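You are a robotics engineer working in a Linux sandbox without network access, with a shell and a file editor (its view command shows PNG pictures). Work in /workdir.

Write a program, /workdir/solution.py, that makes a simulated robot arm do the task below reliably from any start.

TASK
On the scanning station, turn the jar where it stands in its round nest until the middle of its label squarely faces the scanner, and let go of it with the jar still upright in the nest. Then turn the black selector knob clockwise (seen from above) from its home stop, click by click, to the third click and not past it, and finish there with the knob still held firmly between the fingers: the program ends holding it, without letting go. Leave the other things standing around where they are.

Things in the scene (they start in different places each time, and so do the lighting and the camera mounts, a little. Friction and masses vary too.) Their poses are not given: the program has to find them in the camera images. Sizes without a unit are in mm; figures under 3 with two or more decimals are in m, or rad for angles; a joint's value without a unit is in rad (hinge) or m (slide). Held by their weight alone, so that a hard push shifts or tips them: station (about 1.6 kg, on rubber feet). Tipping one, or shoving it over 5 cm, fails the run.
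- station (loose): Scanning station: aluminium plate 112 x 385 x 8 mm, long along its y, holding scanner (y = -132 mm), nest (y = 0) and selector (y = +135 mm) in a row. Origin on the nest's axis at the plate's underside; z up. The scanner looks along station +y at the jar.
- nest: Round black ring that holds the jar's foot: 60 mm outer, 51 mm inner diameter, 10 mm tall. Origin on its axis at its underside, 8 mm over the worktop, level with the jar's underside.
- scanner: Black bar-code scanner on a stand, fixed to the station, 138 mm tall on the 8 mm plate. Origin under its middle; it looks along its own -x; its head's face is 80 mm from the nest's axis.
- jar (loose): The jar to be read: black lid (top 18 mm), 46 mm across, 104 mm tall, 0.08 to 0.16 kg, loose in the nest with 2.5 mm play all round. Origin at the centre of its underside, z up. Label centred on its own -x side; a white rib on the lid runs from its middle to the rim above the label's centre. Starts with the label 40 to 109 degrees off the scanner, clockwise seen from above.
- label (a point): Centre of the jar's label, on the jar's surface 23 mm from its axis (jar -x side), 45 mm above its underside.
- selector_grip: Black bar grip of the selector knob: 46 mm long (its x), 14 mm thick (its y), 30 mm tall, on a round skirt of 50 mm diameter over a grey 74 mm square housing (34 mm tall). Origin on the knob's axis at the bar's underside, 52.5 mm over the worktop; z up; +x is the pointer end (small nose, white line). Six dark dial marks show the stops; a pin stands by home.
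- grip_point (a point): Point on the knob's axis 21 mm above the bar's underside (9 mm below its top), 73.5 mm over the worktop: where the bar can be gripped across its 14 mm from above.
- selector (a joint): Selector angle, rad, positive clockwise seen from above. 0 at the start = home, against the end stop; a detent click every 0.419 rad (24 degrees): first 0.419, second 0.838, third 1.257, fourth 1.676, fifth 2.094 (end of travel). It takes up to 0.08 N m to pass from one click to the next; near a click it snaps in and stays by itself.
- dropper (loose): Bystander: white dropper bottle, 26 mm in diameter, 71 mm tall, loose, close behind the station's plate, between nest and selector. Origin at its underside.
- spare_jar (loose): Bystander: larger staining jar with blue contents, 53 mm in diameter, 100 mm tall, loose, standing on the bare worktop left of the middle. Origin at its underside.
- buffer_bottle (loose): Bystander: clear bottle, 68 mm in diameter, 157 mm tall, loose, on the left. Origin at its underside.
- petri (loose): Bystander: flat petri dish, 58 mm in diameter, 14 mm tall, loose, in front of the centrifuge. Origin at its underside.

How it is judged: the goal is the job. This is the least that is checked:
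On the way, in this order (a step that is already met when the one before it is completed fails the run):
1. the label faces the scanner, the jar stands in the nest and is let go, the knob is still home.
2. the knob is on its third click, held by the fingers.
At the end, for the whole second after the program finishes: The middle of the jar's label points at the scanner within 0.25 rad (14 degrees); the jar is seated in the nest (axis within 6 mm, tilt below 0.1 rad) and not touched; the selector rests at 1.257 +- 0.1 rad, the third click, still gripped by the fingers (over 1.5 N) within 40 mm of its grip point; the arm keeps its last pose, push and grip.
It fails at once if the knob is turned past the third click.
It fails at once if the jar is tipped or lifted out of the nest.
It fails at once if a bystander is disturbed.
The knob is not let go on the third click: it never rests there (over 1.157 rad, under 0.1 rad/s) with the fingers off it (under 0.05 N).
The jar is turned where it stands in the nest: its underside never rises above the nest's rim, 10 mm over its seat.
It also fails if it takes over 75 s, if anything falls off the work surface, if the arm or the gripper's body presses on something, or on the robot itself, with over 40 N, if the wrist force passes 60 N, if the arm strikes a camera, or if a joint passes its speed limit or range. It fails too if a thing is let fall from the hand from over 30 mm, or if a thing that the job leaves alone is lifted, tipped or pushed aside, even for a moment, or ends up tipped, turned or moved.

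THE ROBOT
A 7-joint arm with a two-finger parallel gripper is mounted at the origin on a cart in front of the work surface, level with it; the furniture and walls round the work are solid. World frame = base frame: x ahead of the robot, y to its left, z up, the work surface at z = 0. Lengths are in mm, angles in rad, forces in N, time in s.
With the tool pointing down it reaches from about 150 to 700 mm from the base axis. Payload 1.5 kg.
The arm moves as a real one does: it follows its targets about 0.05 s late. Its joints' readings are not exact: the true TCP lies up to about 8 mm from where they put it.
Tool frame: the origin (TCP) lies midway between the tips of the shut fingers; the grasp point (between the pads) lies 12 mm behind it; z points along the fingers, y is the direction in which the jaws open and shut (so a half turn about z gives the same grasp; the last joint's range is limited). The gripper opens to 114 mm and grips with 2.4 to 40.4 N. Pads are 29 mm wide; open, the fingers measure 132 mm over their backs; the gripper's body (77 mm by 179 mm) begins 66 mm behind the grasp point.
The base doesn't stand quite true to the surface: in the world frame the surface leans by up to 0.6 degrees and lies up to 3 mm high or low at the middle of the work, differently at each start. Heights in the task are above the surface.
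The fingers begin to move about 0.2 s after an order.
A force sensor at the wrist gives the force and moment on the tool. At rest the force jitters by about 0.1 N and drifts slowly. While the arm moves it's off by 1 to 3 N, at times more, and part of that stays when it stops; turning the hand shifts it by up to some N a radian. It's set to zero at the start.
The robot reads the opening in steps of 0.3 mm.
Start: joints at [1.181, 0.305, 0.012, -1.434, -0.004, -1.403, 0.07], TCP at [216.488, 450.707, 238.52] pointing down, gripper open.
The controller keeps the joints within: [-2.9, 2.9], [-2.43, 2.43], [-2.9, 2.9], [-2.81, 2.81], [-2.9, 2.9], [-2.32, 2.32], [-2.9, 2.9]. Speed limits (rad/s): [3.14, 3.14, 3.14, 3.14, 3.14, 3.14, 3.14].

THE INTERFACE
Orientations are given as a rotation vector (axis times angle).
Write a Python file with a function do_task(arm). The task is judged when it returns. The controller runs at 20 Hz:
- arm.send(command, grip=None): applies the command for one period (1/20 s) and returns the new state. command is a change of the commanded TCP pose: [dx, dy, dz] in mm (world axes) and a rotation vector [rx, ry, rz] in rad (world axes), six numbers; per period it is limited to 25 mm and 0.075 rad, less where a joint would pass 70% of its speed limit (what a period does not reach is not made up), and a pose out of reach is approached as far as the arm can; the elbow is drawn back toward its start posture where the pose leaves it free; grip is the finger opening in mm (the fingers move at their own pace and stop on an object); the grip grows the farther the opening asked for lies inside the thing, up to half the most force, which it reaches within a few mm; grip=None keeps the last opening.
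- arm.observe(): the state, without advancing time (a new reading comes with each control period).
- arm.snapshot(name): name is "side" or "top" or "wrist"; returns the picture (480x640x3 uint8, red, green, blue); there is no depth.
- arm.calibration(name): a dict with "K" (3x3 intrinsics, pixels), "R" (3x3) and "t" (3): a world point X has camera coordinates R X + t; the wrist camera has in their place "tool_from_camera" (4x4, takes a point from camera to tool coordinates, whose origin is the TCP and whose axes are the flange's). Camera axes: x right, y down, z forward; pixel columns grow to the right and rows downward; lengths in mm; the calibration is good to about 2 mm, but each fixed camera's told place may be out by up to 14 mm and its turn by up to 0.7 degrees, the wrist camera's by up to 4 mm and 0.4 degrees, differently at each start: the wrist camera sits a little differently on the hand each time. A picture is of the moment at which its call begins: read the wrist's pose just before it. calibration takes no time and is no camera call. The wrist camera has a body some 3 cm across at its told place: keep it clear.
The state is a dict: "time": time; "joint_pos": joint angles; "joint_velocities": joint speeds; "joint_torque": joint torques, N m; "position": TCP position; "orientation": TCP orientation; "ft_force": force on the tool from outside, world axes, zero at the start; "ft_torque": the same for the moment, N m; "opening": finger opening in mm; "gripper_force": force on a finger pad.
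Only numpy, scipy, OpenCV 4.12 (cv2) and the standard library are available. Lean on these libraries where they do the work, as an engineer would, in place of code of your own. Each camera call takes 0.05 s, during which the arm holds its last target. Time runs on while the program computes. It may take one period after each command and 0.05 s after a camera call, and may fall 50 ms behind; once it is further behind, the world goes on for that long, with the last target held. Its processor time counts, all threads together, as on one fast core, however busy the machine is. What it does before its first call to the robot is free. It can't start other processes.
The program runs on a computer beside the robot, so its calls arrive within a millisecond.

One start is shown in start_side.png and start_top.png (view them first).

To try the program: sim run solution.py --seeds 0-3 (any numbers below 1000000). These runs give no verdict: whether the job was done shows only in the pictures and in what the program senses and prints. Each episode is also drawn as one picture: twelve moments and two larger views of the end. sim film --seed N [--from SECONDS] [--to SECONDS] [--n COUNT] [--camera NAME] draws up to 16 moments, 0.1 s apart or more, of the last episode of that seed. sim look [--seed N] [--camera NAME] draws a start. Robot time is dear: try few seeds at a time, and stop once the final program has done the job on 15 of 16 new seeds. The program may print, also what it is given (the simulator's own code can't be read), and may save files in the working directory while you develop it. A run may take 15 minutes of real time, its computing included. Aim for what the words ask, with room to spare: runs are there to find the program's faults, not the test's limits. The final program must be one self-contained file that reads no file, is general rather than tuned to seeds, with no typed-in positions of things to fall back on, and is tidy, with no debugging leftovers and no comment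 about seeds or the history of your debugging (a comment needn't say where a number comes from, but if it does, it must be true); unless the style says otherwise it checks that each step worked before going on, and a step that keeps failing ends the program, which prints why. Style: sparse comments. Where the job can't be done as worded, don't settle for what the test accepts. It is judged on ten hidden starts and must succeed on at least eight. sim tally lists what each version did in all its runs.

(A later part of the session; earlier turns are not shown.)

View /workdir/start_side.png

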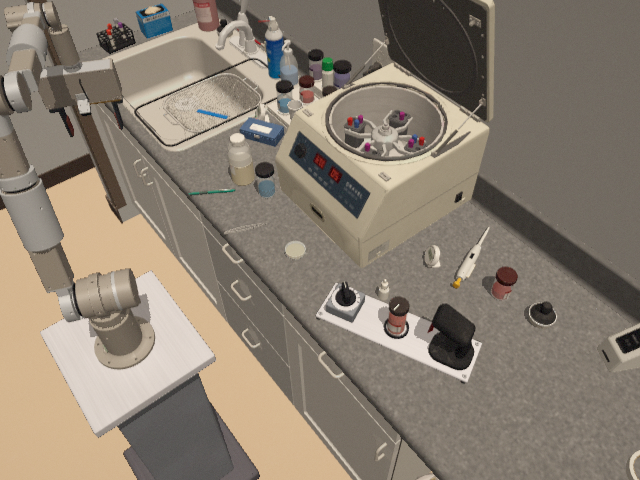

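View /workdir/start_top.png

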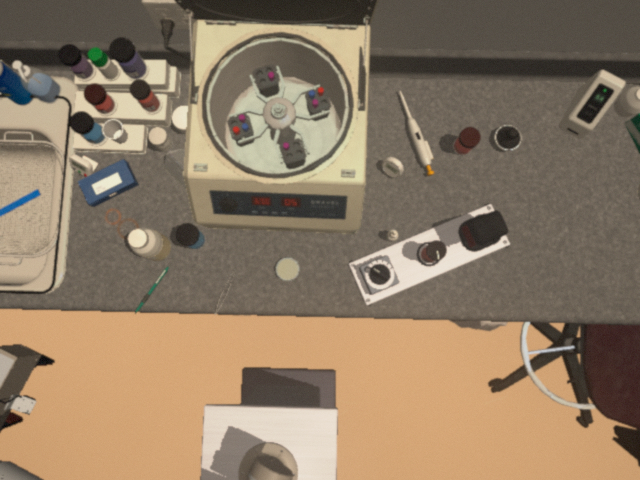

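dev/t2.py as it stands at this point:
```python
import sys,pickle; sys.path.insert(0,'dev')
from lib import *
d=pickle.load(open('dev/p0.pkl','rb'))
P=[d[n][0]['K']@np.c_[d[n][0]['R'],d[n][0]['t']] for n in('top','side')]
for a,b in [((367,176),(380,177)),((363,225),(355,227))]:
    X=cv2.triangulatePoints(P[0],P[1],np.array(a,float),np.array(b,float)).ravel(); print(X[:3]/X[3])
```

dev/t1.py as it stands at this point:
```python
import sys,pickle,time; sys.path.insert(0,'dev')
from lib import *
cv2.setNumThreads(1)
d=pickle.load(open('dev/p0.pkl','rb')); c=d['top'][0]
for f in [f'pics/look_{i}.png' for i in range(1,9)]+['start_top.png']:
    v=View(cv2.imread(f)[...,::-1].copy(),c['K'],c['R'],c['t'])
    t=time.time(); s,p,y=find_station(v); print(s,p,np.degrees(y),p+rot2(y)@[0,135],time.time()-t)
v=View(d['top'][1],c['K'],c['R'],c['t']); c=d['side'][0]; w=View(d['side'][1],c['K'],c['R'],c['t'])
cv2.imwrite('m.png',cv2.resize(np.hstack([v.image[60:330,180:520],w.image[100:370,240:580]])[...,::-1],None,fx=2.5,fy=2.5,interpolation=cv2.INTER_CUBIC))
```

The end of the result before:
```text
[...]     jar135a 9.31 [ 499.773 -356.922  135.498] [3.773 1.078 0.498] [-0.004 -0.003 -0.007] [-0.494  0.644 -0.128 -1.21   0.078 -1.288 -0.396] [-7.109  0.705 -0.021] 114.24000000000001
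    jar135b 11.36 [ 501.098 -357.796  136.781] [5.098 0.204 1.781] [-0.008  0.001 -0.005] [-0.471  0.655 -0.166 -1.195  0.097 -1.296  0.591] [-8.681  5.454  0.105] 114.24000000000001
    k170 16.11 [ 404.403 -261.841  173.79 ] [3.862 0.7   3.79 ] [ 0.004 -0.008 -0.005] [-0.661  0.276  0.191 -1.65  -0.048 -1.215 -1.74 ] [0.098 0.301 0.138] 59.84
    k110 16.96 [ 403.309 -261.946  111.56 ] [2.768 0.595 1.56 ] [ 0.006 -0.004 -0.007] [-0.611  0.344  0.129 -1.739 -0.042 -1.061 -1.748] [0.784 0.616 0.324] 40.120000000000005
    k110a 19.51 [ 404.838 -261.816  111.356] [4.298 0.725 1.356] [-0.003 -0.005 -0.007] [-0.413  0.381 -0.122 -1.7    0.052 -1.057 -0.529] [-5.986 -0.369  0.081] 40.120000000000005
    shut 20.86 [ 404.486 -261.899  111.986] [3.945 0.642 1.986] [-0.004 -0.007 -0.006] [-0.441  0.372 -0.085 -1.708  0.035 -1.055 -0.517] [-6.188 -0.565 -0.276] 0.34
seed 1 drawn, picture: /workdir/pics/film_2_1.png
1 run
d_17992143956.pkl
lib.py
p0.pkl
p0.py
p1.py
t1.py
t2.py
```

```bash
cd /workdir; mv dev/d_*.pkl dev/e1.pkl; python3 -c "
import pickle,cv2,numpy as np
D=pickle.load(open('dev/e1.pkl','rb')); im=[s[2][...,::-1] for s in D['shots']]; print(D['cal'])
cv2.imwrite('m.png',np.vstack([np.hstack(im[i:i+3]) for i in (0,3,6)]))"
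```

View /workdir/m.png

View /workdir/pics/film_2_1.png

```text
{'K': array([[452.67259524,   0.        , 307.27648276],
       [  0.        , 452.67259524, 238.2169393 ],
       [  0.        ,   0.        ,   1.        ]]), 'tool_from_camera': array([[ 1.02016902e-04, -9.63288964e-01, -2.68466688e-01,
         7.72194686e+01],
       [ 9.99999952e-01,  1.77221916e-04, -2.55894017e-04,
        -3.81012956e+00],
       [ 2.94078063e-04, -2.68466648e-01,  9.63288935e-01,
        -1.63853952e+02],
       [ 0.00000000e+00,  0.00000000e+00,  0.00000000e+00,
         1.00000000e+00]])}
```

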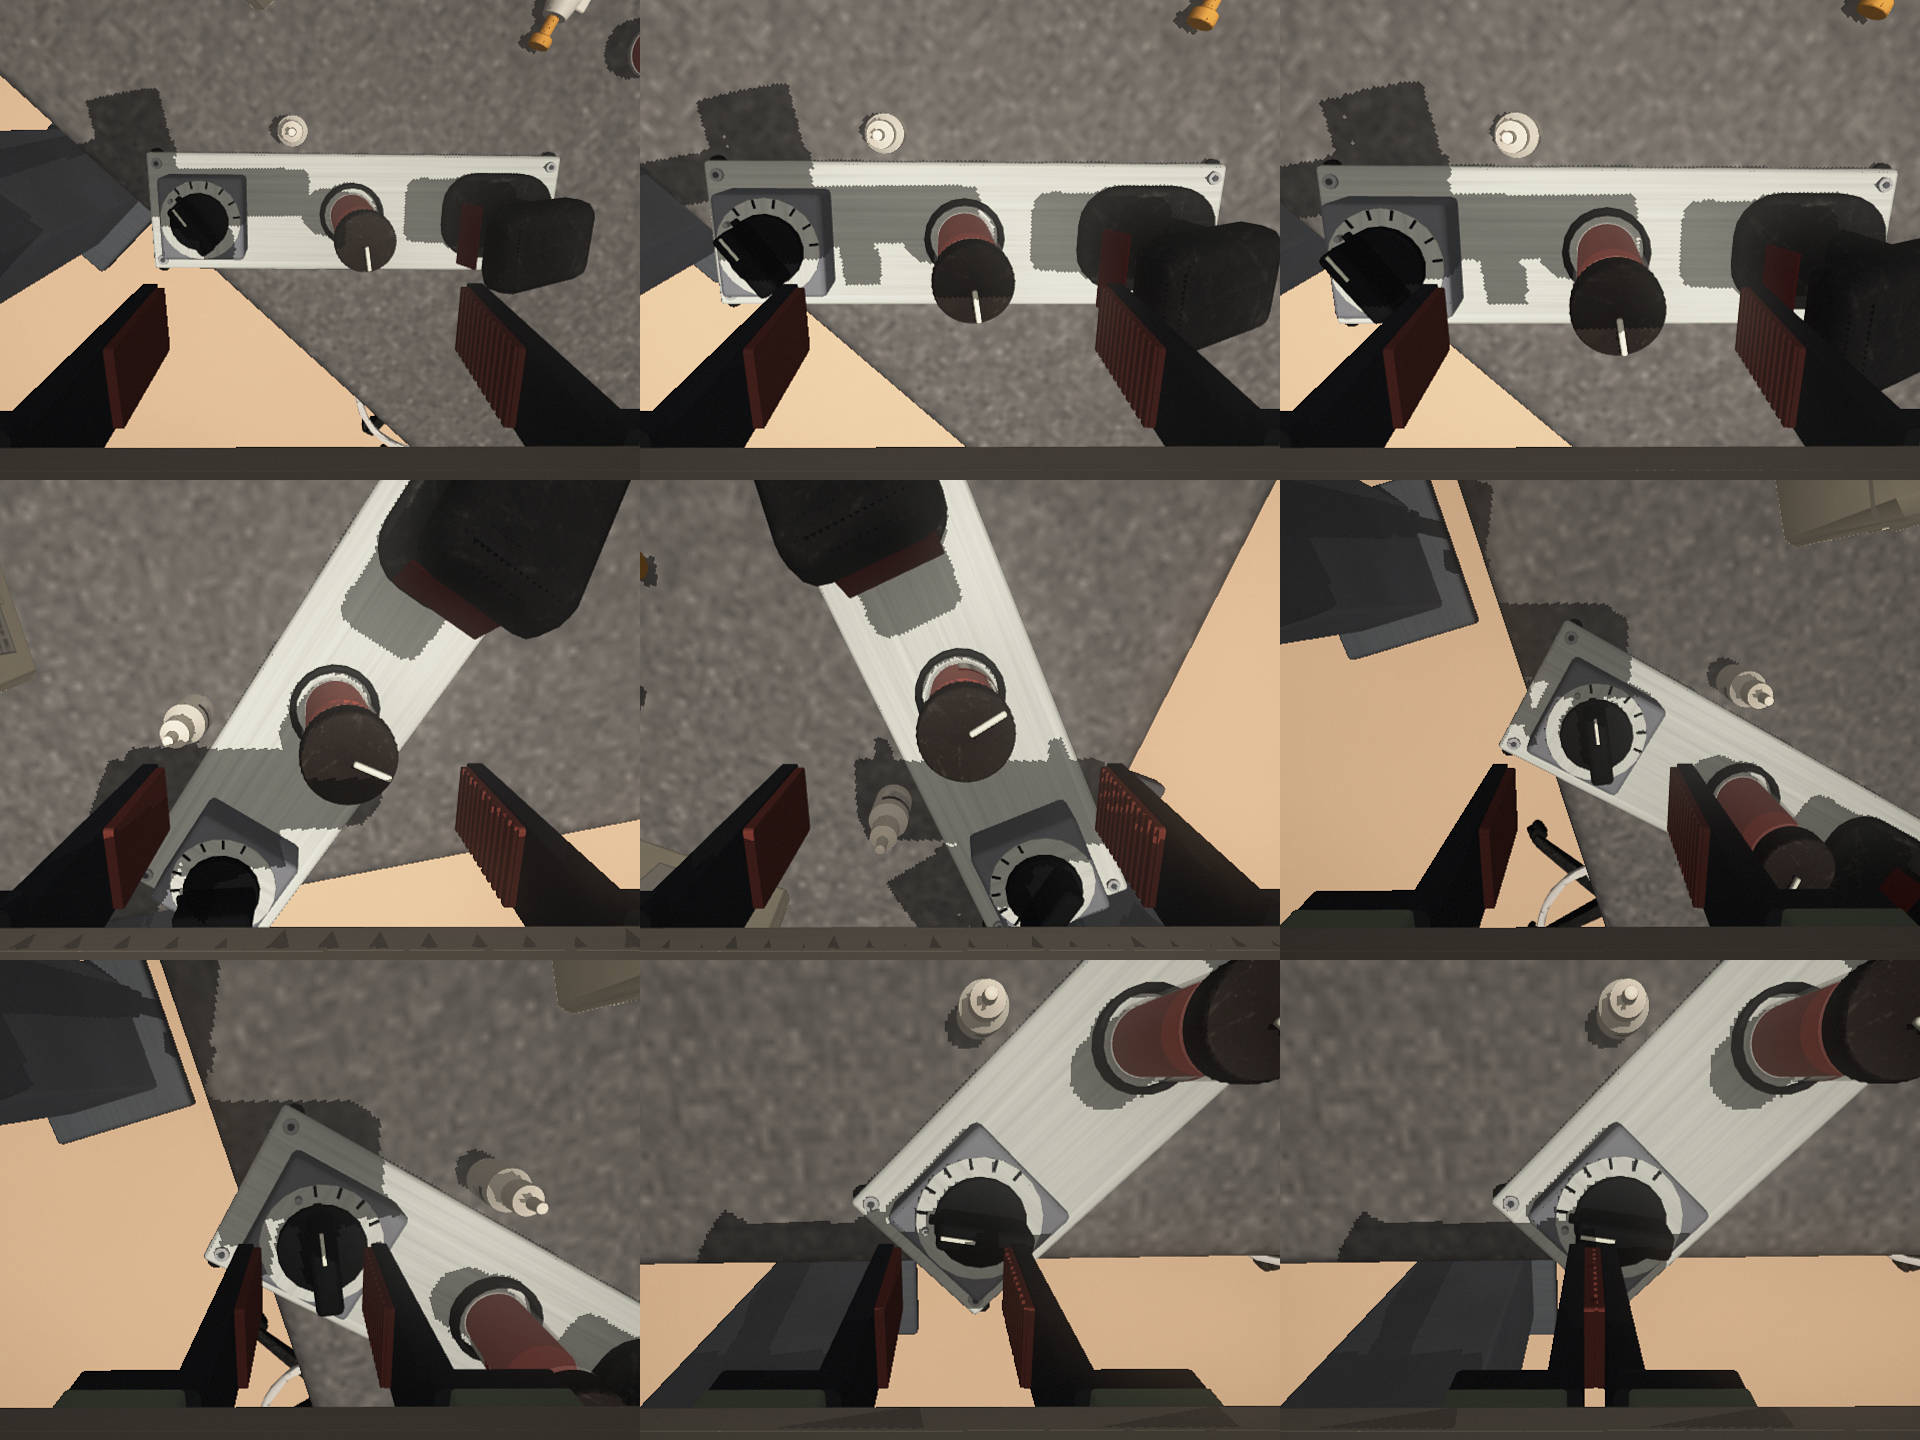

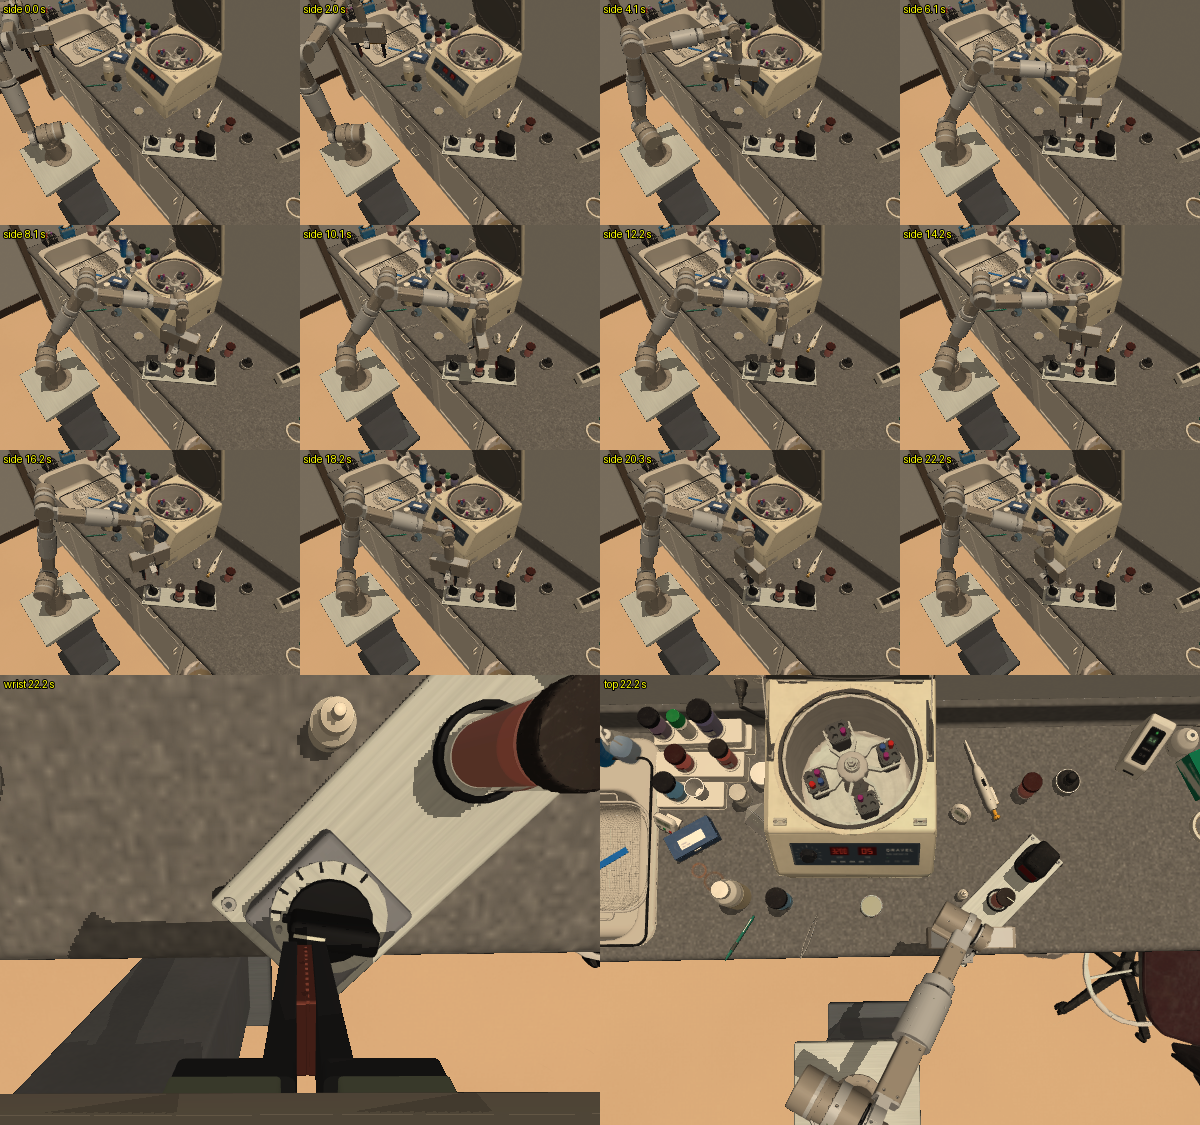

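```bash
cd /workdir; python3 -c "
import pickle,cv2,numpy as np
D=pickle.load(open('dev/e1.pkl','rb')); im=[s[2][...,::-1] for s in D['shots']]
def c(i,x,y): return cv2.resize((255*(im[i][y-80:y+80,x-80:x+80]/255)**0.6).astype(np.uint8),None,fx=4,fy=4,interpolation=cv2.INTER_CUBIC)
cv2.imwrite('m.png',np.vstack([np.hstack([c(2,335,285),c(3,345,260),c(4,325,240)]),np.hstack([c(5,318,255),c(6,325,290),c(7,340,255)])]))
for s in D['shots']: print(s[1]['ft_torque'])"
```

View /workdir/m.png

```text
[-0.00254064  0.01488371  0.0015969 ]
[0.00593389 0.03003422 0.00113784]
[ 0.00727213  0.03585986 -0.00114324]
[-0.00012877  0.04561476 -0.05223006]
[ 0.01807582  0.05978901 -0.13654394]
[0.03326031 0.04769105 0.00195205]
[0.00774379 0.01269607 0.00338129]
[-0.00347183  0.04867276 -0.03601146]
[-0.00110642  0.05095296 -0.03729378]
```

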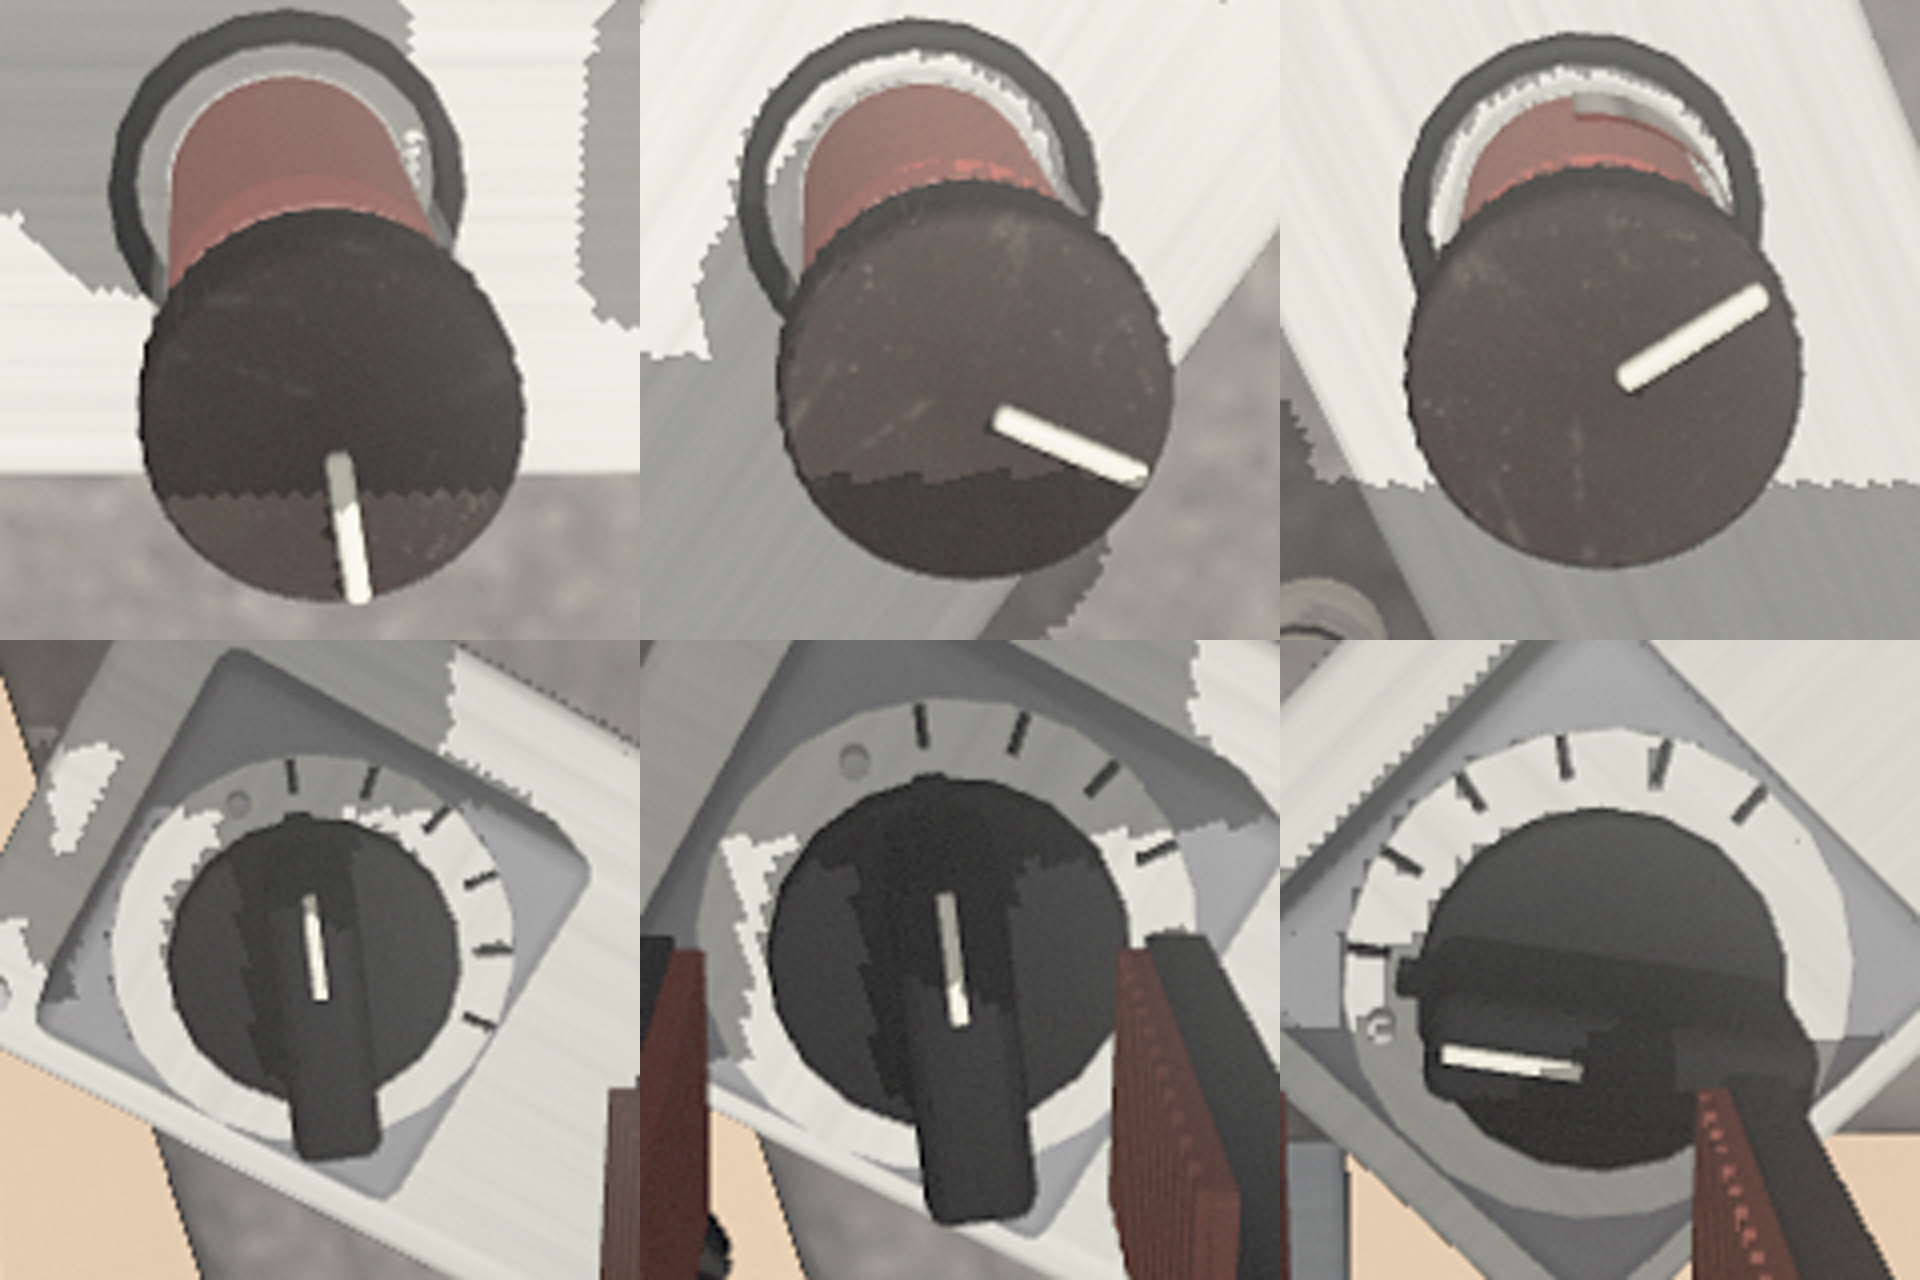

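```bash
cd /workdir; cat > dev/vis.py <<'E'
import cv2
import numpy as np
from scipy.optimize import least_squares
from scipy.spatial.transform import Rotation
class Failure(Exception): pass
def unit(a):
    return np.stack([np.cos(a), np.sin(a)], -1)
def rot2(a):
    return np.array([[np.cos(a), -np.sin(a)], [np.sin(a), np.cos(a)]])
def wrap(a):
    return (a + np.pi) % (2 * np.pi) - np.pi

class View:
    def __init__(self, image, K, R, t):
        self.image=image
        self.K, self.R, self.t = np.asarray(K), np.asarray(R), np.asarray(t)
        self.eye = -self.R.T @ self.t
        self.red = cv2.GaussianBlur(image[..., 0].astype(np.float32), (0, 0), 0.7) + 5
    def project(self, xy, z):
        X = np.concatenate([xy, np.broadcast_to(z, xy.shape[:-1])[..., None]], -1)
        p = (X @ self.R.T + self.t) @ self.K.T
        return p[..., :2] / p[..., 2:]
    def sample(self, xy, z):
        p = self.project(xy,z).astype(np.float32)
        out = cv2.remap(self.red, p.reshape(-1, xy.shape[-2], 2), None, cv2.INTER_LINEAR, borderMode=cv2.BORDER_REPLICATE)
        return out.reshape(xy.shape[:-1])

def wrist_view(image, state, cal):
    tool = np.eye(4)
    tool[:3, :3] = Rotation.from_rotvec(state["orientation"]).as_matrix()
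    tool[:3, 3] = state["position"]
    T = np.linalg.inv(tool @ cal["tool_from_camera"])
    return View(image, cal["K"], T[:3, :3], T[:3, 3])

def square(half, step):
    s = np.arange(-half, half + step / 2, step)
    return np.stack(np.meshgrid(s, s), -1)

def edge_offsets(view, points, normals, z, reach):
    s = np.arange(-reach, reach, 0.1)
    profile = view.sample(points + s[:, None, None] * normals, z)
    rise = profile[6:] - profile[:-6]
    return s[3:-3][rise.argmax(0)]

def fit_cylinder(view, guess, radius, low, high, reach=25, dbg=None):
    normals = unit(np.linspace(0, 2 * np.pi, 90, endpoint=False))
    z = np.where(normals @ (view.eye[:2] - guess) > radius, low, high)
    centres = (guess + square(reach, 1.5)).reshape(-1, 1, 2)
    contrast = np.log(view.sample(centres + (radius + 2.5) * normals, z) / view.sample(centres + (radius - 2.5) * normals, z))
    score = np.clip(contrast, -0.6, 0.6).mean(1)
    centre, dz = centres[score.argmax(), 0], 0.0
    for reach in (3.0, 1.5):
        rim = centre + radius * normals
        edge = rim + edge_offsets(view, rim, normals, z + dz, reach)[:, None] * normals
        if dbg is not None: dbg[:]=[view.project(edge,z+dz)]
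        rays = (edge - view.eye[:2]) / (z + dz - view.eye[2])[:, None]
        def misfit(p):
            return np.linalg.norm(view.eye[:2] + rays * (z + p[2] - view.eye[2])[:, None] - p[:2], axis=1) - radius
        fit = least_squares(misfit, [*centre, dz], loss="cauchy", f_scale=0.25)
        centre, dz = fit.x[:2], fit.x[2]
    return centre, dz, np.mean(abs(fit.fun) < 0.5), score.max(), np.median(abs(fit.fun))

def fit_pointer(view, centre, z):
    r = np.arange(6.0, 18.1, 0.5)
    angles = np.radians(np.arange(0, 360, 3))
    shifts = np.arange(-3, 3.1, 0.5)
    along, across = unit(angles)[:, None, None], unit(angles + np.pi / 2)[:, None, None]
    line = centre + r[:, None] * along + shifts[:, None, None] * across
    sides = np.maximum(view.sample(line + 3 * across, z), view.sample(line - 3 * across, z))
    score = np.log(view.sample(line, z) / sides).mean(-1)
    i, j = np.unravel_index(score.argmax(), score.shape)
    s = np.arange(-2.5, 2.55, 0.1)
    profile = view.sample(line[i, j] + s[:, None, None] * across[i], z)
    weight = np.maximum(profile - (profile.max(0) + profile.min(0)) / 2, 0)+1e-9
    slope,off = np.polyfit(r, s @ weight / weight.sum(0), 1)
    return angles[i] + np.arctan(slope), score.max(), off+shifts[j]

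def fit_plate(view, centre, yaw, z, dbg=None):
    y = np.tile(np.arange(-90.0, 181, 4), 2)
    side = np.repeat([1.0, -1.0], len(y) // 2)
    for reach in (12.0, 3.0):
        inward = -side[:, None] * unit(yaw)
        rim = centre + np.c_[56 * side, y] @ rot2(yaw).T
        s = edge_offsets(view, rim, inward, z, reach)
        if dbg is not None: dbg[:]=[view.project(rim+s[:,None]*inward,z)]
        fit = least_squares(lambda p: p[0] - p[1] * y + p[2] * side + side * s, [0, 0, 0], loss="cauchy", f_scale=0.5)
        centre, yaw = centre + fit.x[0] * unit(yaw), yaw + fit.x[1]
    return centre, yaw, np.mean(abs(fit.fun) < 1), fit.x[2]
E
cat > dev/t3.py <<'E'
import sys,pickle,time; sys.path.insert(0,'dev')
from vis import *
np.set_printoptions(precision=2,suppress=True)
D=pickle.load(open('dev/e1.pkl','rb')); p,yaw=D['coarse']; k=p+rot2(yaw)@[0,135]
out=[]
for tag,st,im in D['shots'][:8]:
    v=wrist_view(im,st,D['cal']); o=cv2.resize(im[...,::-1],None,fx=4,fy=4); dbg=[]
    def draw():
        for q in dbg[0]: cv2.circle(o,tuple(np.int32((q+.5)*4)),2,(0,255,0),-1)
    t=time.time()
    if tag[0] in 'sj':
        r=fit_cylinder(v,p,23,94,110,dbg=dbg); draw(); a=fit_pointer(v,r[0],113+r[1]); print(tag,'lid',r[0],np.array(r[1:]),np.degrees(a[0]),np.array(a[1:]))
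    if tag[0] in 'sk':
        r=fit_cylinder(v,k,25,43.5,50,dbg=dbg); draw(); a=fit_pointer(v,r[0],82.5+r[1]); print(tag,'knob',r[0],np.array(r[1:]),np.degrees(a[0]),np.array(a[1:]))
    c=np.int32(dbg[0].mean(0)*4)
    if tag[0] in 's' or tag=='jar170':
        r=fit_plate(v,p,yaw,8,dbg); draw(); print('plate',r[0],np.degrees(r[1]),r[2:])
    print(time.time()-t)
    out.append(o[c[1]-240:c[1]+240,c[0]-240:c[0]+240])
cv2.imwrite('m.png',np.vstack([np.hstack(out[:4]),np.hstack(out[4:])]))
E
python3 dev/t3.py
```

View /workdir/m.png

```text
survey lid [ 496.43 -376.35] [-13.25   0.87   0.54   0.18] 233.6100206020819 [1.37 0.28]
survey knob [ 401.13 -276.17] [-7.94  0.79  0.58  0.21] 79.92202154044648 [ 1.71 -0.88]
plate [ 489.93 -364.07] 44.23885033709185 (np.float64(0.8897058823529411), np.float64(-1.2296770009524063))
0.05564069747924805
jar170 lid [ 496.68 -375.58] [-10.64   0.93   0.54   0.13] 234.19418937300028 [1.47 0.06]
plate [ 490.44 -363.56] 44.29986852498709 (np.float64(0.8382352941176471), np.float64(-1.172337476545829))
0.029699087142944336
jar135 lid [ 496.73 -375.7 ] [-9.97  0.92  0.56  0.11] 233.26109211184243 [1.47 0.35]
0.02252817153930664
jar135a lid [ 497.87 -372.56] [-9.69  0.92  0.54  0.1 ] 233.55485939409508 [1.48 0.14]
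0.024067163467407227
jar135b lid [ 501.19 -371.97] [-9.02  0.9   0.56  0.1 ] 233.51647638300366 [1.41 0.09]
0.023094654083251953
k170 knob [ 402.4  -279.13] [-7.55  0.79  0.55  0.22] 80.2844679607228 [ 1.7  -0.87]
0.022985458374023438
k110 knob [ 402.57 -279.44] [-7.35  0.76  0.51  0.21] 80.045689803216 [ 1.81 -0.82]
0.022534847259521484
k110a knob [ 403.33 -275.69] [-5.44  0.78  0.52  0.21] 82.03502813877374 [ 1.78 -1.46]
0.021639585494995117
```

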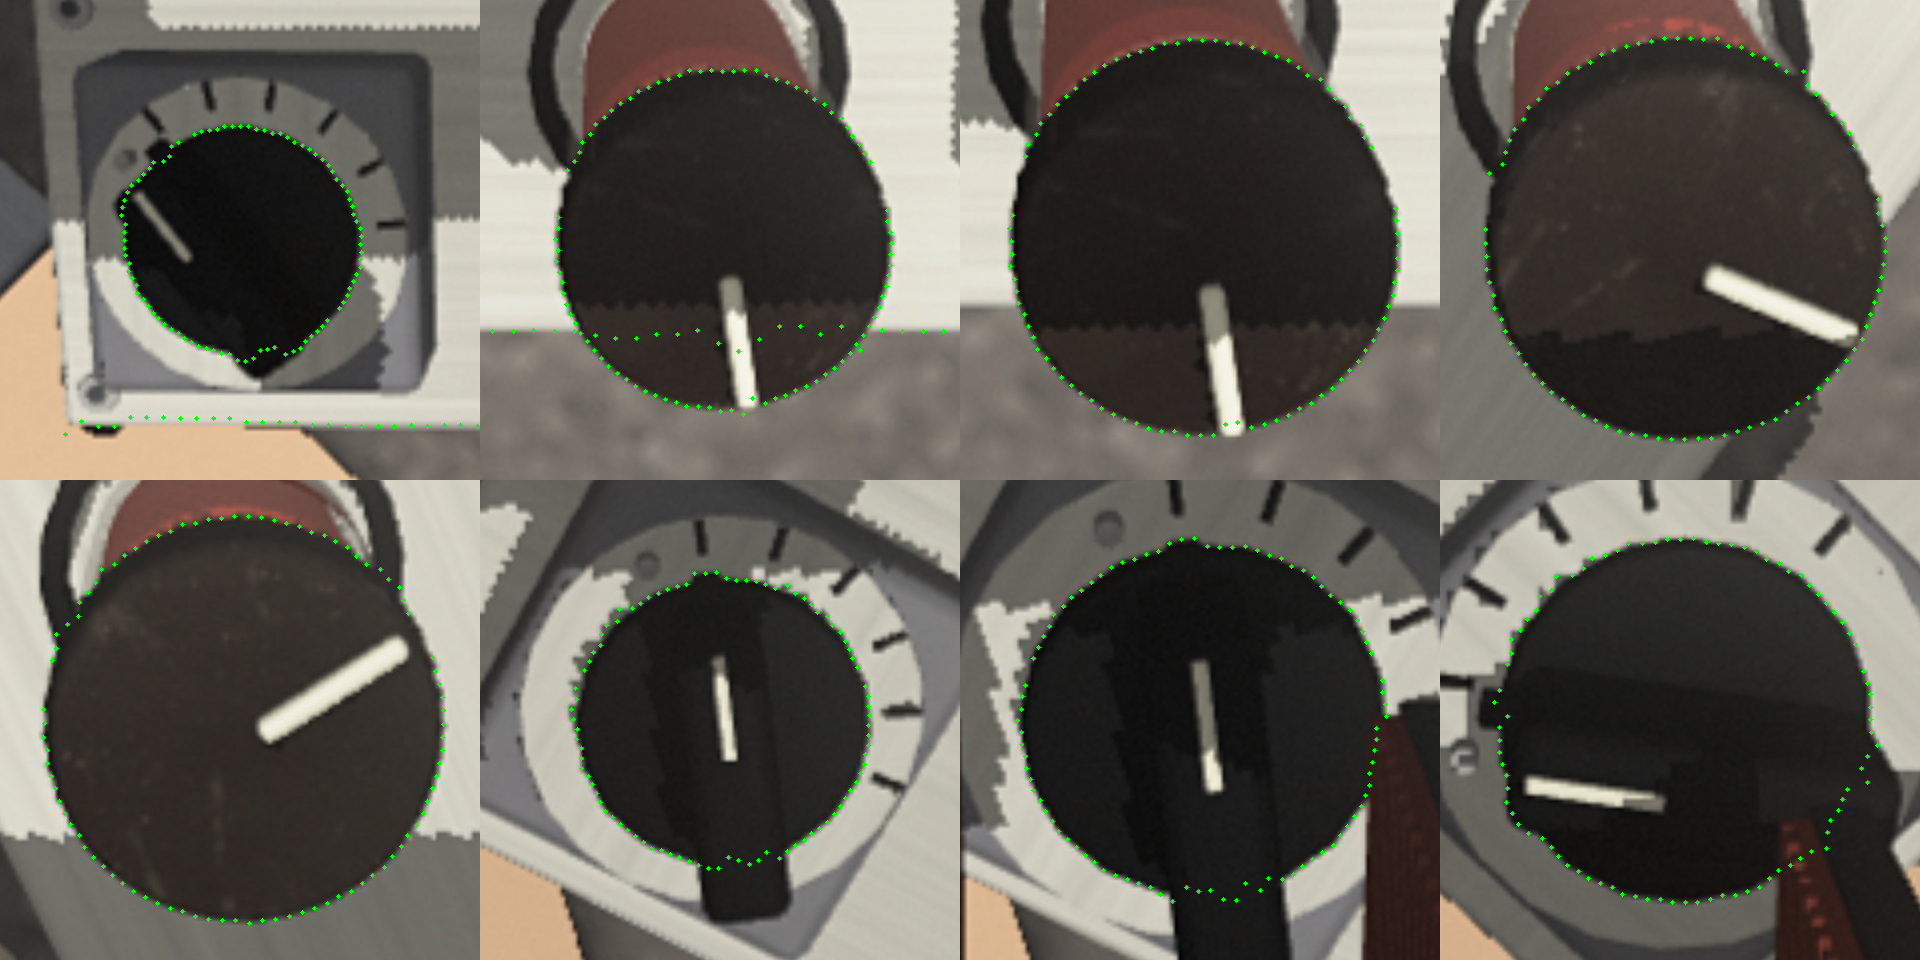

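```bash
cd /workdir; cat > solution.py <<'E'
"""Turn the jar's label to the scanner, then turn the selector to its third click and hold it.

Lengths are in mm and angles in rad. The hand always points down; its yaw is that of the tool's x axis.
"""
from collections import namedtuple

import cv2
import numpy as np
from scipy.optimize import least_squares
from scipy.spatial.transform import Rotation

# A dark round part with a white pointer: the heights of its wall and of the pointer over the worktop.
Part = namedtuple("Part", "name radius wall pointer_z")
LID = Part("jar's lid", 22.5, (94.0, 110.0), 113.0)
KNOB = Part("knob", 24.85, (43.5, 50.0), 82.5)

PLATE_HALF = (56.0, 192.5)
PLATE_Z = 8.0
KNOB_Y = 135.0
SCANNER_Y = -132.0
CLICK = 0.419
CLICKS = 3

TRAVEL_Z, SURVEY_Z, CROSSING_Z = 320.0, 250.0, 160.0
JAR_HOVER_Z, JAR_GRIP_Z = 135.0, 93.0
KNOB_HOVER_Z, KNOB_GRIP_Z = 105.0, 63.0
JAR_WIDTH, BAR_WIDTH, OPEN = 46.0, 14.0, 72.0
SWEEP = np.array([0.0, -0.9, -1.8])

RATE = 20
TRIES = 3
LABEL_TOLERANCE = 0.06
CLICK_TOLERANCE = 0.035


class Failure(Exception):
    pass


def unit(angle):
    return np.stack([np.cos(angle), np.sin(angle)], -1)


def rot2(angle):
    return np.array([unit(angle), unit(angle + np.pi / 2)]).T


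def wrap(angle):
    return (angle + np.pi) % (2 * np.pi) - np.pi


def grid(half_x, half_y, step):
    axes = [np.arange(-half, half + step / 2, step) for half in (half_x, half_y)]
    return np.stack(np.meshgrid(*axes), -1)


def pointing_down(yaw):
    return Rotation.from_euler("xz", [np.pi, yaw])


def retry(step, *args):
    for attempt in range(TRIES):
        try:
            return step(*args)
        except Failure as failure:
            if attempt == TRIES - 1:
                raise
            print(f"trying again: {failure}")


class View:
    """A picture's red channel, read at world points."""

    def __init__(self, image, K, R, t):
        self.K, self.R, self.t = np.asarray(K), np.asarray(R), np.asarray(t)
        self.eye = -self.R.T @ self.t
        self.red = cv2.GaussianBlur(image[..., 0].astype(np.float32), (0, 0), 0.7) + 5

    def sample(self, xy, z):
        points = np.concatenate([xy, np.broadcast_to(z, xy.shape[:-1])[..., None]], -1)
        rays = (points @ self.R.T + self.t) @ self.K.T
        pixels = (rays[..., :2] / rays[..., 2:]).astype(np.float32).reshape(-1, xy.shape[-2], 2)
        values = cv2.remap(self.red, pixels, None, cv2.INTER_LINEAR, borderMode=cv2.BORDER_REPLICATE)
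        return values.reshape(xy.shape[:-1])

    def edges(self, points, normals, z, reach):
        """Distance along each normal to the steepest rise in brightness."""
        steps = np.arange(-reach, reach, 0.1)
        profiles = self.sample(points + steps[:, None, None] * normals, z)
        return steps[3:-3][(profiles[6:] - profiles[:-6]).argmax(0)]


def find_station(arm):
    """Rough nest position and station yaw, by matching the station's plan in the top picture."""
    calibration = arm.calibration("top")
    view = View(arm.snapshot("top"), calibration["K"], calibration["R"], calibration["t"])
    area = grid(460, 860, 4.0) + [460, 0]
    plan = view.sample(area, PLATE_Z)
    cell = grid(220, 220, 4.0)
    matches = []
    for yaw in np.radians(np.arange(0, 360, 3)):
        x, y = np.moveaxis(cell @ rot2(yaw), -1, 0)
        outside = np.maximum(abs(x) - PLATE_HALF[0], abs(y) - PLATE_HALF[1])
        dark = ((outside > 0) | (np.hypot(x, y) < 30) | (np.hypot(x, y - KNOB_Y) < 22)
                | ((abs(x) < 40) & (abs(y - SCANNER_Y) < 48)))
        scores = cv2.matchTemplate(plan, np.float32(~dark), cv2.TM_CCOEFF_NORMED, mask=np.float32(outside < 16))
        _, score, _, (column, row) = cv2.minMaxLoc(np.nan_to_num(scores, posinf=0))
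        matches.append((score, area[row + len(cell) // 2, column + len(cell) // 2], yaw))
    score, nest, yaw = max(matches, key=lambda match: match[0])
    if score < 0.45:
        raise Failure(f"no station in the top picture (best match {score:.2f})")
    return nest, wrap(yaw)


def fit_plate_yaw(view, nest, yaw, z):
    """Station yaw from the plate's two long edges."""
    y = np.tile(np.arange(-90.0, 181.0, 4.0), 2)
    side = np.repeat([1.0, -1.0], len(y) // 2)
    for reach in (12.0, 3.0):
        points = nest + np.c_[PLATE_HALF[0] * side, y] @ rot2(yaw).T
        inset = view.edges(points, -side[:, None] * unit(yaw), z, reach)
        fit = least_squares(lambda p: p[0] - p[1] * y + side * (p[2] + inset), np.zeros(3),
                            loss="cauchy", f_scale=0.5)
        nest, yaw = nest + fit.x[0] * unit(yaw), yaw + fit.x[1]
    if np.mean(abs(fit.fun) < 1.0) < 0.5:
        raise Failure("the plate's edges are not clear in the wrist picture")
    return yaw


def fit_outline(view, part, guess, level, reach):
    """Centre and apparent radius of a part, if the worktop is at the given level."""
    normals = unit(np.linspace(0, 2 * np.pi, 90, endpoint=False))
    # The outline follows the wall's foot on the side facing the camera and its top elsewhere.
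    z = level + np.where(normals @ (view.eye[:2] - guess) > part.radius, *part.wall)
    centres = (guess + grid(reach, reach, 1.5)).reshape(-1, 1, 2)
    inside, outside = (view.sample(centres + (part.radius + d) * normals, z) for d in (-2.5, 2.5))
    contrast = np.clip(np.log(outside / inside), -0.6, 0.6).mean(1)
    centre, radius = centres[contrast.argmax(), 0], part.radius
    for band in (3.0, 1.5):
        radii = radius + view.edges(centre + radius * normals, normals, z, band)
        rim = centre + radii[:, None] * normals
        fit = least_squares(lambda p: np.linalg.norm(rim - p[:2], axis=1) - p[2], [*centre, radius],
                            loss="cauchy", f_scale=0.25)
        centre, radius = fit.x[:2], fit.x[2]
    if contrast.max() < 0.25 or np.mean(abs(fit.fun) < 0.6) < 0.45 or abs(radius - part.radius) > 2.5:
        raise Failure(f"the outline of the {part.name} is not clear in the wrist picture")
    return centre, radius


def fit_pointer(view, part, centre, level):
    """World direction of the white line that runs outward on top of a part."""
    z = level + part.pointer_z
    radii = np.arange(6.0, 18.1, 0.5)
    angles = np.radians(np.arange(0, 360, 3))
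    along, across = unit(angles)[:, None, None], unit(angles + np.pi / 2)[:, None, None]
    lines = centre + radii[:, None] * along + np.arange(-4, 4.1, 0.5)[:, None, None] * across
    flanks = np.maximum(view.sample(lines + 3 * across, z), view.sample(lines - 3 * across, z))
    contrast = np.log(view.sample(lines, z) / flanks).mean(-1)
    if contrast.max() < 0.5:
        raise Failure(f"the white line on the {part.name} is not clear in the wrist picture")
    i, j = np.unravel_index(contrast.argmax(), contrast.shape)
    steps = np.arange(-3.0, 3.05, 0.1)
    profiles = view.sample(lines[i, j] + steps[:, None, None] * across[i], z)
    weights = np.maximum(profiles - (profiles.max(0) + profiles.min(0)) / 2, 1e-6)
    slope = np.polyfit(radii, steps @ weights / weights.sum(0), 1)[0]
    return wrap(angles[i] + np.arctan(slope))


class Hand:
    def __init__(self, arm):
        self.arm = arm
        self.camera = arm.calibration("wrist")
        self.state = arm.observe()
        self.position = np.array(self.state["position"], float)
        self.yaw = Rotation.from_rotvec(self.state["orientation"]).as_euler("xyz")[2]

    def step(self, position, yaw, grip=None):
        """One control period. Whatever is meant to stand still is also trimmed onto its target."""
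        shift, turn = position - self.position, np.array([0.0, 0.0, yaw - self.yaw])
        if np.linalg.norm(shift) < 0.2:
            shift += 0.2 * (self.position - self.state["position"])
        error = (pointing_down(self.yaw) * Rotation.from_rotvec(self.state["orientation"]).inv()).as_rotvec()
        turn += 0.2 * error * [1, 1, yaw == self.yaw]
        self.state = self.arm.send(np.r_[shift, turn], grip)
        self.position, self.yaw = position, yaw

    def hold(self, seconds, grip=None):
        for _ in range(round(seconds * RATE)):
            self.step(self.position, self.yaw, grip)

    def move(self, xy, z, yaw, speed=250.0, turn_rate=1.2, grip=None, force_limit=25.0):
        start, start_yaw, force = self.position, self.yaw, self.state["ft_force"]
        path = np.r_[xy, z] - start
        seconds = 1.5 * max(np.linalg.norm(path) / speed, abs(yaw - start_yaw) / turn_rate, 0.2)
        for u in np.linspace(0, 1, int(seconds * RATE) + 2)[1:]:
            s = u * u * (3 - 2 * u)
            self.step(start + s * path, start_yaw + s * (yaw - start_yaw), grip)
            if np.linalg.norm(self.state["ft_force"] - force) > force_limit:
                raise Failure(f"the hand met something at {self.state['position'].round()}")

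    def fingers(self, opening):
        self.hold(0.4, opening)
        for _ in range(30):
            before = self.state["opening"]
            self.hold(0.1)
            if abs(self.state["opening"] - before) < 0.2:
                return

    def holds(self, width):
        return abs(self.state["opening"] - width) < 4 and self.state["gripper_force"] > 5

    def look(self):
        self.hold(0.3)
        state = self.arm.observe()
        image = self.arm.snapshot("wrist")
        tool = np.eye(4)
        tool[:3, :3] = Rotation.from_rotvec(state["orientation"]).as_matrix()
        tool[:3, 3] = state["position"]
        camera = np.linalg.inv(tool @ self.camera["tool_from_camera"])
        return View(image, self.camera["K"], camera[:3, :3], camera[:3, 3])


Station = namedtuple("Station", "jar knob yaw level home")


def survey(hand, nest, yaw):
    view = hand.look()
    knob, radius = fit_outline(view, KNOB, nest + rot2(yaw) @ [0, KNOB_Y], 0.0, 36)
    # The skirt's apparent size gives its distance, and so the worktop's level as the arm reads it.
    scale = KNOB.radius / radius
    level = (view.eye[2] - np.mean(KNOB.wall)) * (1 - scale)
    knob = view.eye[:2] + scale * (knob - view.eye[:2])
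    jar, _ = fit_outline(view, LID, knob - rot2(yaw) @ [0, KNOB_Y], level, 21)
    if abs(np.linalg.norm(knob - jar) - KNOB_Y) > 8 or abs(level) > 20:
        raise Failure("the jar and the knob do not fit the station's layout")
    yaw = fit_plate_yaw(view, jar, np.arctan2(*(knob - jar)[::-1]) - np.pi / 2, level + PLATE_Z)
    home = yaw + wrap(fit_pointer(view, KNOB, knob, level) - yaw)
    print("survey", jar, knob, np.degrees([yaw, home]), level)
    return Station(jar, knob, yaw, level, home)


def locate(hand, part, guess, level, z, yaws):
    """Axis and pointer direction of a part, seen from several yaws of the hand.

    The camera's mounting error turns with the hand and the part does not, which tells them apart.
    """
    rows, centres, pointers, levels = [], [], [], []
    for yaw in yaws:
        hand.move(guess, level + z, yaw, grip=OPEN)
        view = hand.look()
        centre, radius = fit_outline(view, part, guess, level, 12)
        rows.append(np.c_[np.eye(2), rot2(yaw)])
        centres.append(centre)
        pointers.append(fit_pointer(view, part, centre, level))
        levels.append(level + (view.eye[2] - level - np.mean(part.wall)) * (1 - part.radius / radius))
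    rows, centres = np.vstack(rows), np.concatenate(centres)
    solution = np.linalg.lstsq(rows, centres)[0]
    print(part.name, solution, rows @ solution - centres, np.degrees(pointers), np.array(levels))
    if abs(rows @ solution - centres).max() > 1.5:
        raise Failure(f"the views of the {part.name} disagree")
    return solution[:2], pointers, np.median(levels)


def take(hand, name, axis, z, yaw, width):
    hover = hand.position[2]
    hand.move(axis, hover, yaw, grip=width + 22)
    hand.hold(0.3)
    try:
        hand.move(axis, z, yaw, speed=50, force_limit=8)
        hand.hold(0.4)
        hand.fingers(width + 5)
        hand.fingers(width - 8)
        if not hand.holds(width):
            raise Failure(f"no grip on the {name} (opening {hand.state['opening']:.1f} mm)")
    except Failure:
        release(hand, hover)
        raise


def release(hand, z):
    hand.fingers(OPEN)
    hand.move(hand.position[:2], z, hand.yaw, speed=100)


def turn_jar(hand, station):
    facing = station.yaw - np.pi / 2
    axis, ribs, _ = locate(hand, LID, station.jar, station.level, JAR_HOVER_Z, station.yaw + SWEEP)
    turn = np.mean(wrap(facing - np.array(ribs)))
    if abs(turn) < LABEL_TOLERANCE:
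        return
    take(hand, "jar", axis, station.level + JAR_GRIP_Z, station.yaw - turn, JAR_WIDTH)
    try:
        hand.move(axis, hand.position[2], station.yaw, turn_rate=0.6)
        hand.hold(0.3)
    finally:
        release(hand, station.level + JAR_HOVER_Z)
    view = hand.look()
    centre, _ = fit_outline(view, LID, axis, station.level, 12)
    error = wrap(fit_pointer(view, LID, centre, station.level) - facing)
    print(f"jar turned {np.degrees(turn):.1f} deg, label {np.degrees(error):+.1f} deg off the scanner", centre)
    if abs(error) > LABEL_TOLERANCE:
        raise Failure("the label does not face the scanner")


def take_knob(hand, station):
    axis, pointers, level = locate(hand, KNOB, station.knob, station.level, KNOB_HOVER_Z, station.home + SWEEP[::-1])
    home = station.home + wrap(pointers[-1] - station.home)
    take(hand, "knob", axis, level + KNOB_GRIP_Z, home, BAR_WIDTH)
    return axis, home, level


def turn_knob(hand, axis, home, level):
    for click in range(1, CLICKS + 1):
        hand.move(axis, hand.position[2], home - click * CLICK, turn_rate=0.5)
        angle = wrap(home - fit_pointer(hand.look(), KNOB, axis, level))
        print(f"click {click}: knob at {angle:.3f} rad, grip {hand.state['gripper_force']:.1f} N")
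    hand.hold(0.5)


def do_task(arm):
    try:
        nest, yaw = retry(find_station, arm)
        hand = Hand(arm)
        hand.move(hand.position[:2], TRAVEL_Z, hand.yaw)
        over = nest + rot2(yaw) @ [0, KNOB_Y / 2]
        hand.move(over, TRAVEL_Z, yaw, speed=400, grip=OPEN)
        hand.move(over, SURVEY_Z, yaw)
        station = retry(survey, hand, nest, yaw)
        hand.move(station.jar, station.level + CROSSING_Z, station.yaw)
        retry(turn_jar, hand, station)
        hand.move(station.jar, station.level + CROSSING_Z, hand.yaw)
        hand.move(station.knob, station.level + CROSSING_Z, station.home + SWEEP[-1])
        turn_knob(hand, *retry(take_knob, hand, station))
    except Failure as failure:
        print(f"stopped: {failure}")
E
cat > dev/wrap.py <<'E'

import pickle, time
np.set_printoptions(precision=2, suppress=True, linewidth=170)
_task = do_task
class Rec:
    def __init__(s, arm): s.arm=arm; s.log=[]; s.shots=[]; s.cal={}
    def send(s,c,grip=None):
        st=s.arm.send(c,grip); s.log.append((np.array(c),grip,st)); return st
    def observe(s): return s.arm.observe()
    def calibration(s,n): s.cal[n]=s.arm.calibration(n); return s.cal[n]
    def snapshot(s,n):
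        st=s.arm.observe(); im=s.arm.snapshot(n); s.shots.append((n,st,im)); return im
def do_task(arm):
    r=Rec(arm)
    try: _task(r)
    finally:
        f='/workdir/dev/r_%d_%d.pkl'%(time.time()*10, abs(r.cal['top']['t'][0])*100)
        pickle.dump(dict(log=r.log,shots=r.shots,cal=r.cal),open(f,'wb')); print(f)
E
cat > dev/t4.py <<'E'
import sys,pickle,time; sys.path.insert(0,'.')
from solution import *
cv2.setNumThreads(1)
d=pickle.load(open('dev/p0.pkl','rb')); c=d['top'][0]
class A:
    def calibration(s,n): return c
    def snapshot(s,n): return cv2.imread(f)[...,::-1].copy()
for f in [f'pics/look_{i}.png' for i in range(1,9)]+['start_top.png']:
    t=time.time(); print(find_station(A()),time.time()-t)
E
python3 dev/t4.py
```

```text
(array([ 536., -448.]), np.float64(0.47123889803846897)) 1.5102581977844238
(array([ 544., -352.]), np.float64(0.7853981633974483)) 1.4151875972747803
(array([ 524., -416.]), np.float64(0.47123889803846897)) 1.4848814010620117
(array([ 504., -424.]), np.float64(0.6283185307179586)) 1.7444827556610107
(array([ 540., -392.]), np.float64(0.47123889803846897)) 1.5692517757415771
(array([ 544., -368.]), np.float64(0.5235987755982987)) 1.3831205368041992
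(array([ 528., -400.]), np.float64(0.5235987755982987)) 1.4117374420166016
(array([ 548., -344.]), np.float64(0.5235987755982987)) 1.573793888092041
(array([ 516., -372.]), np.float64(0.41887902047863923)) 1.750460147857666
```

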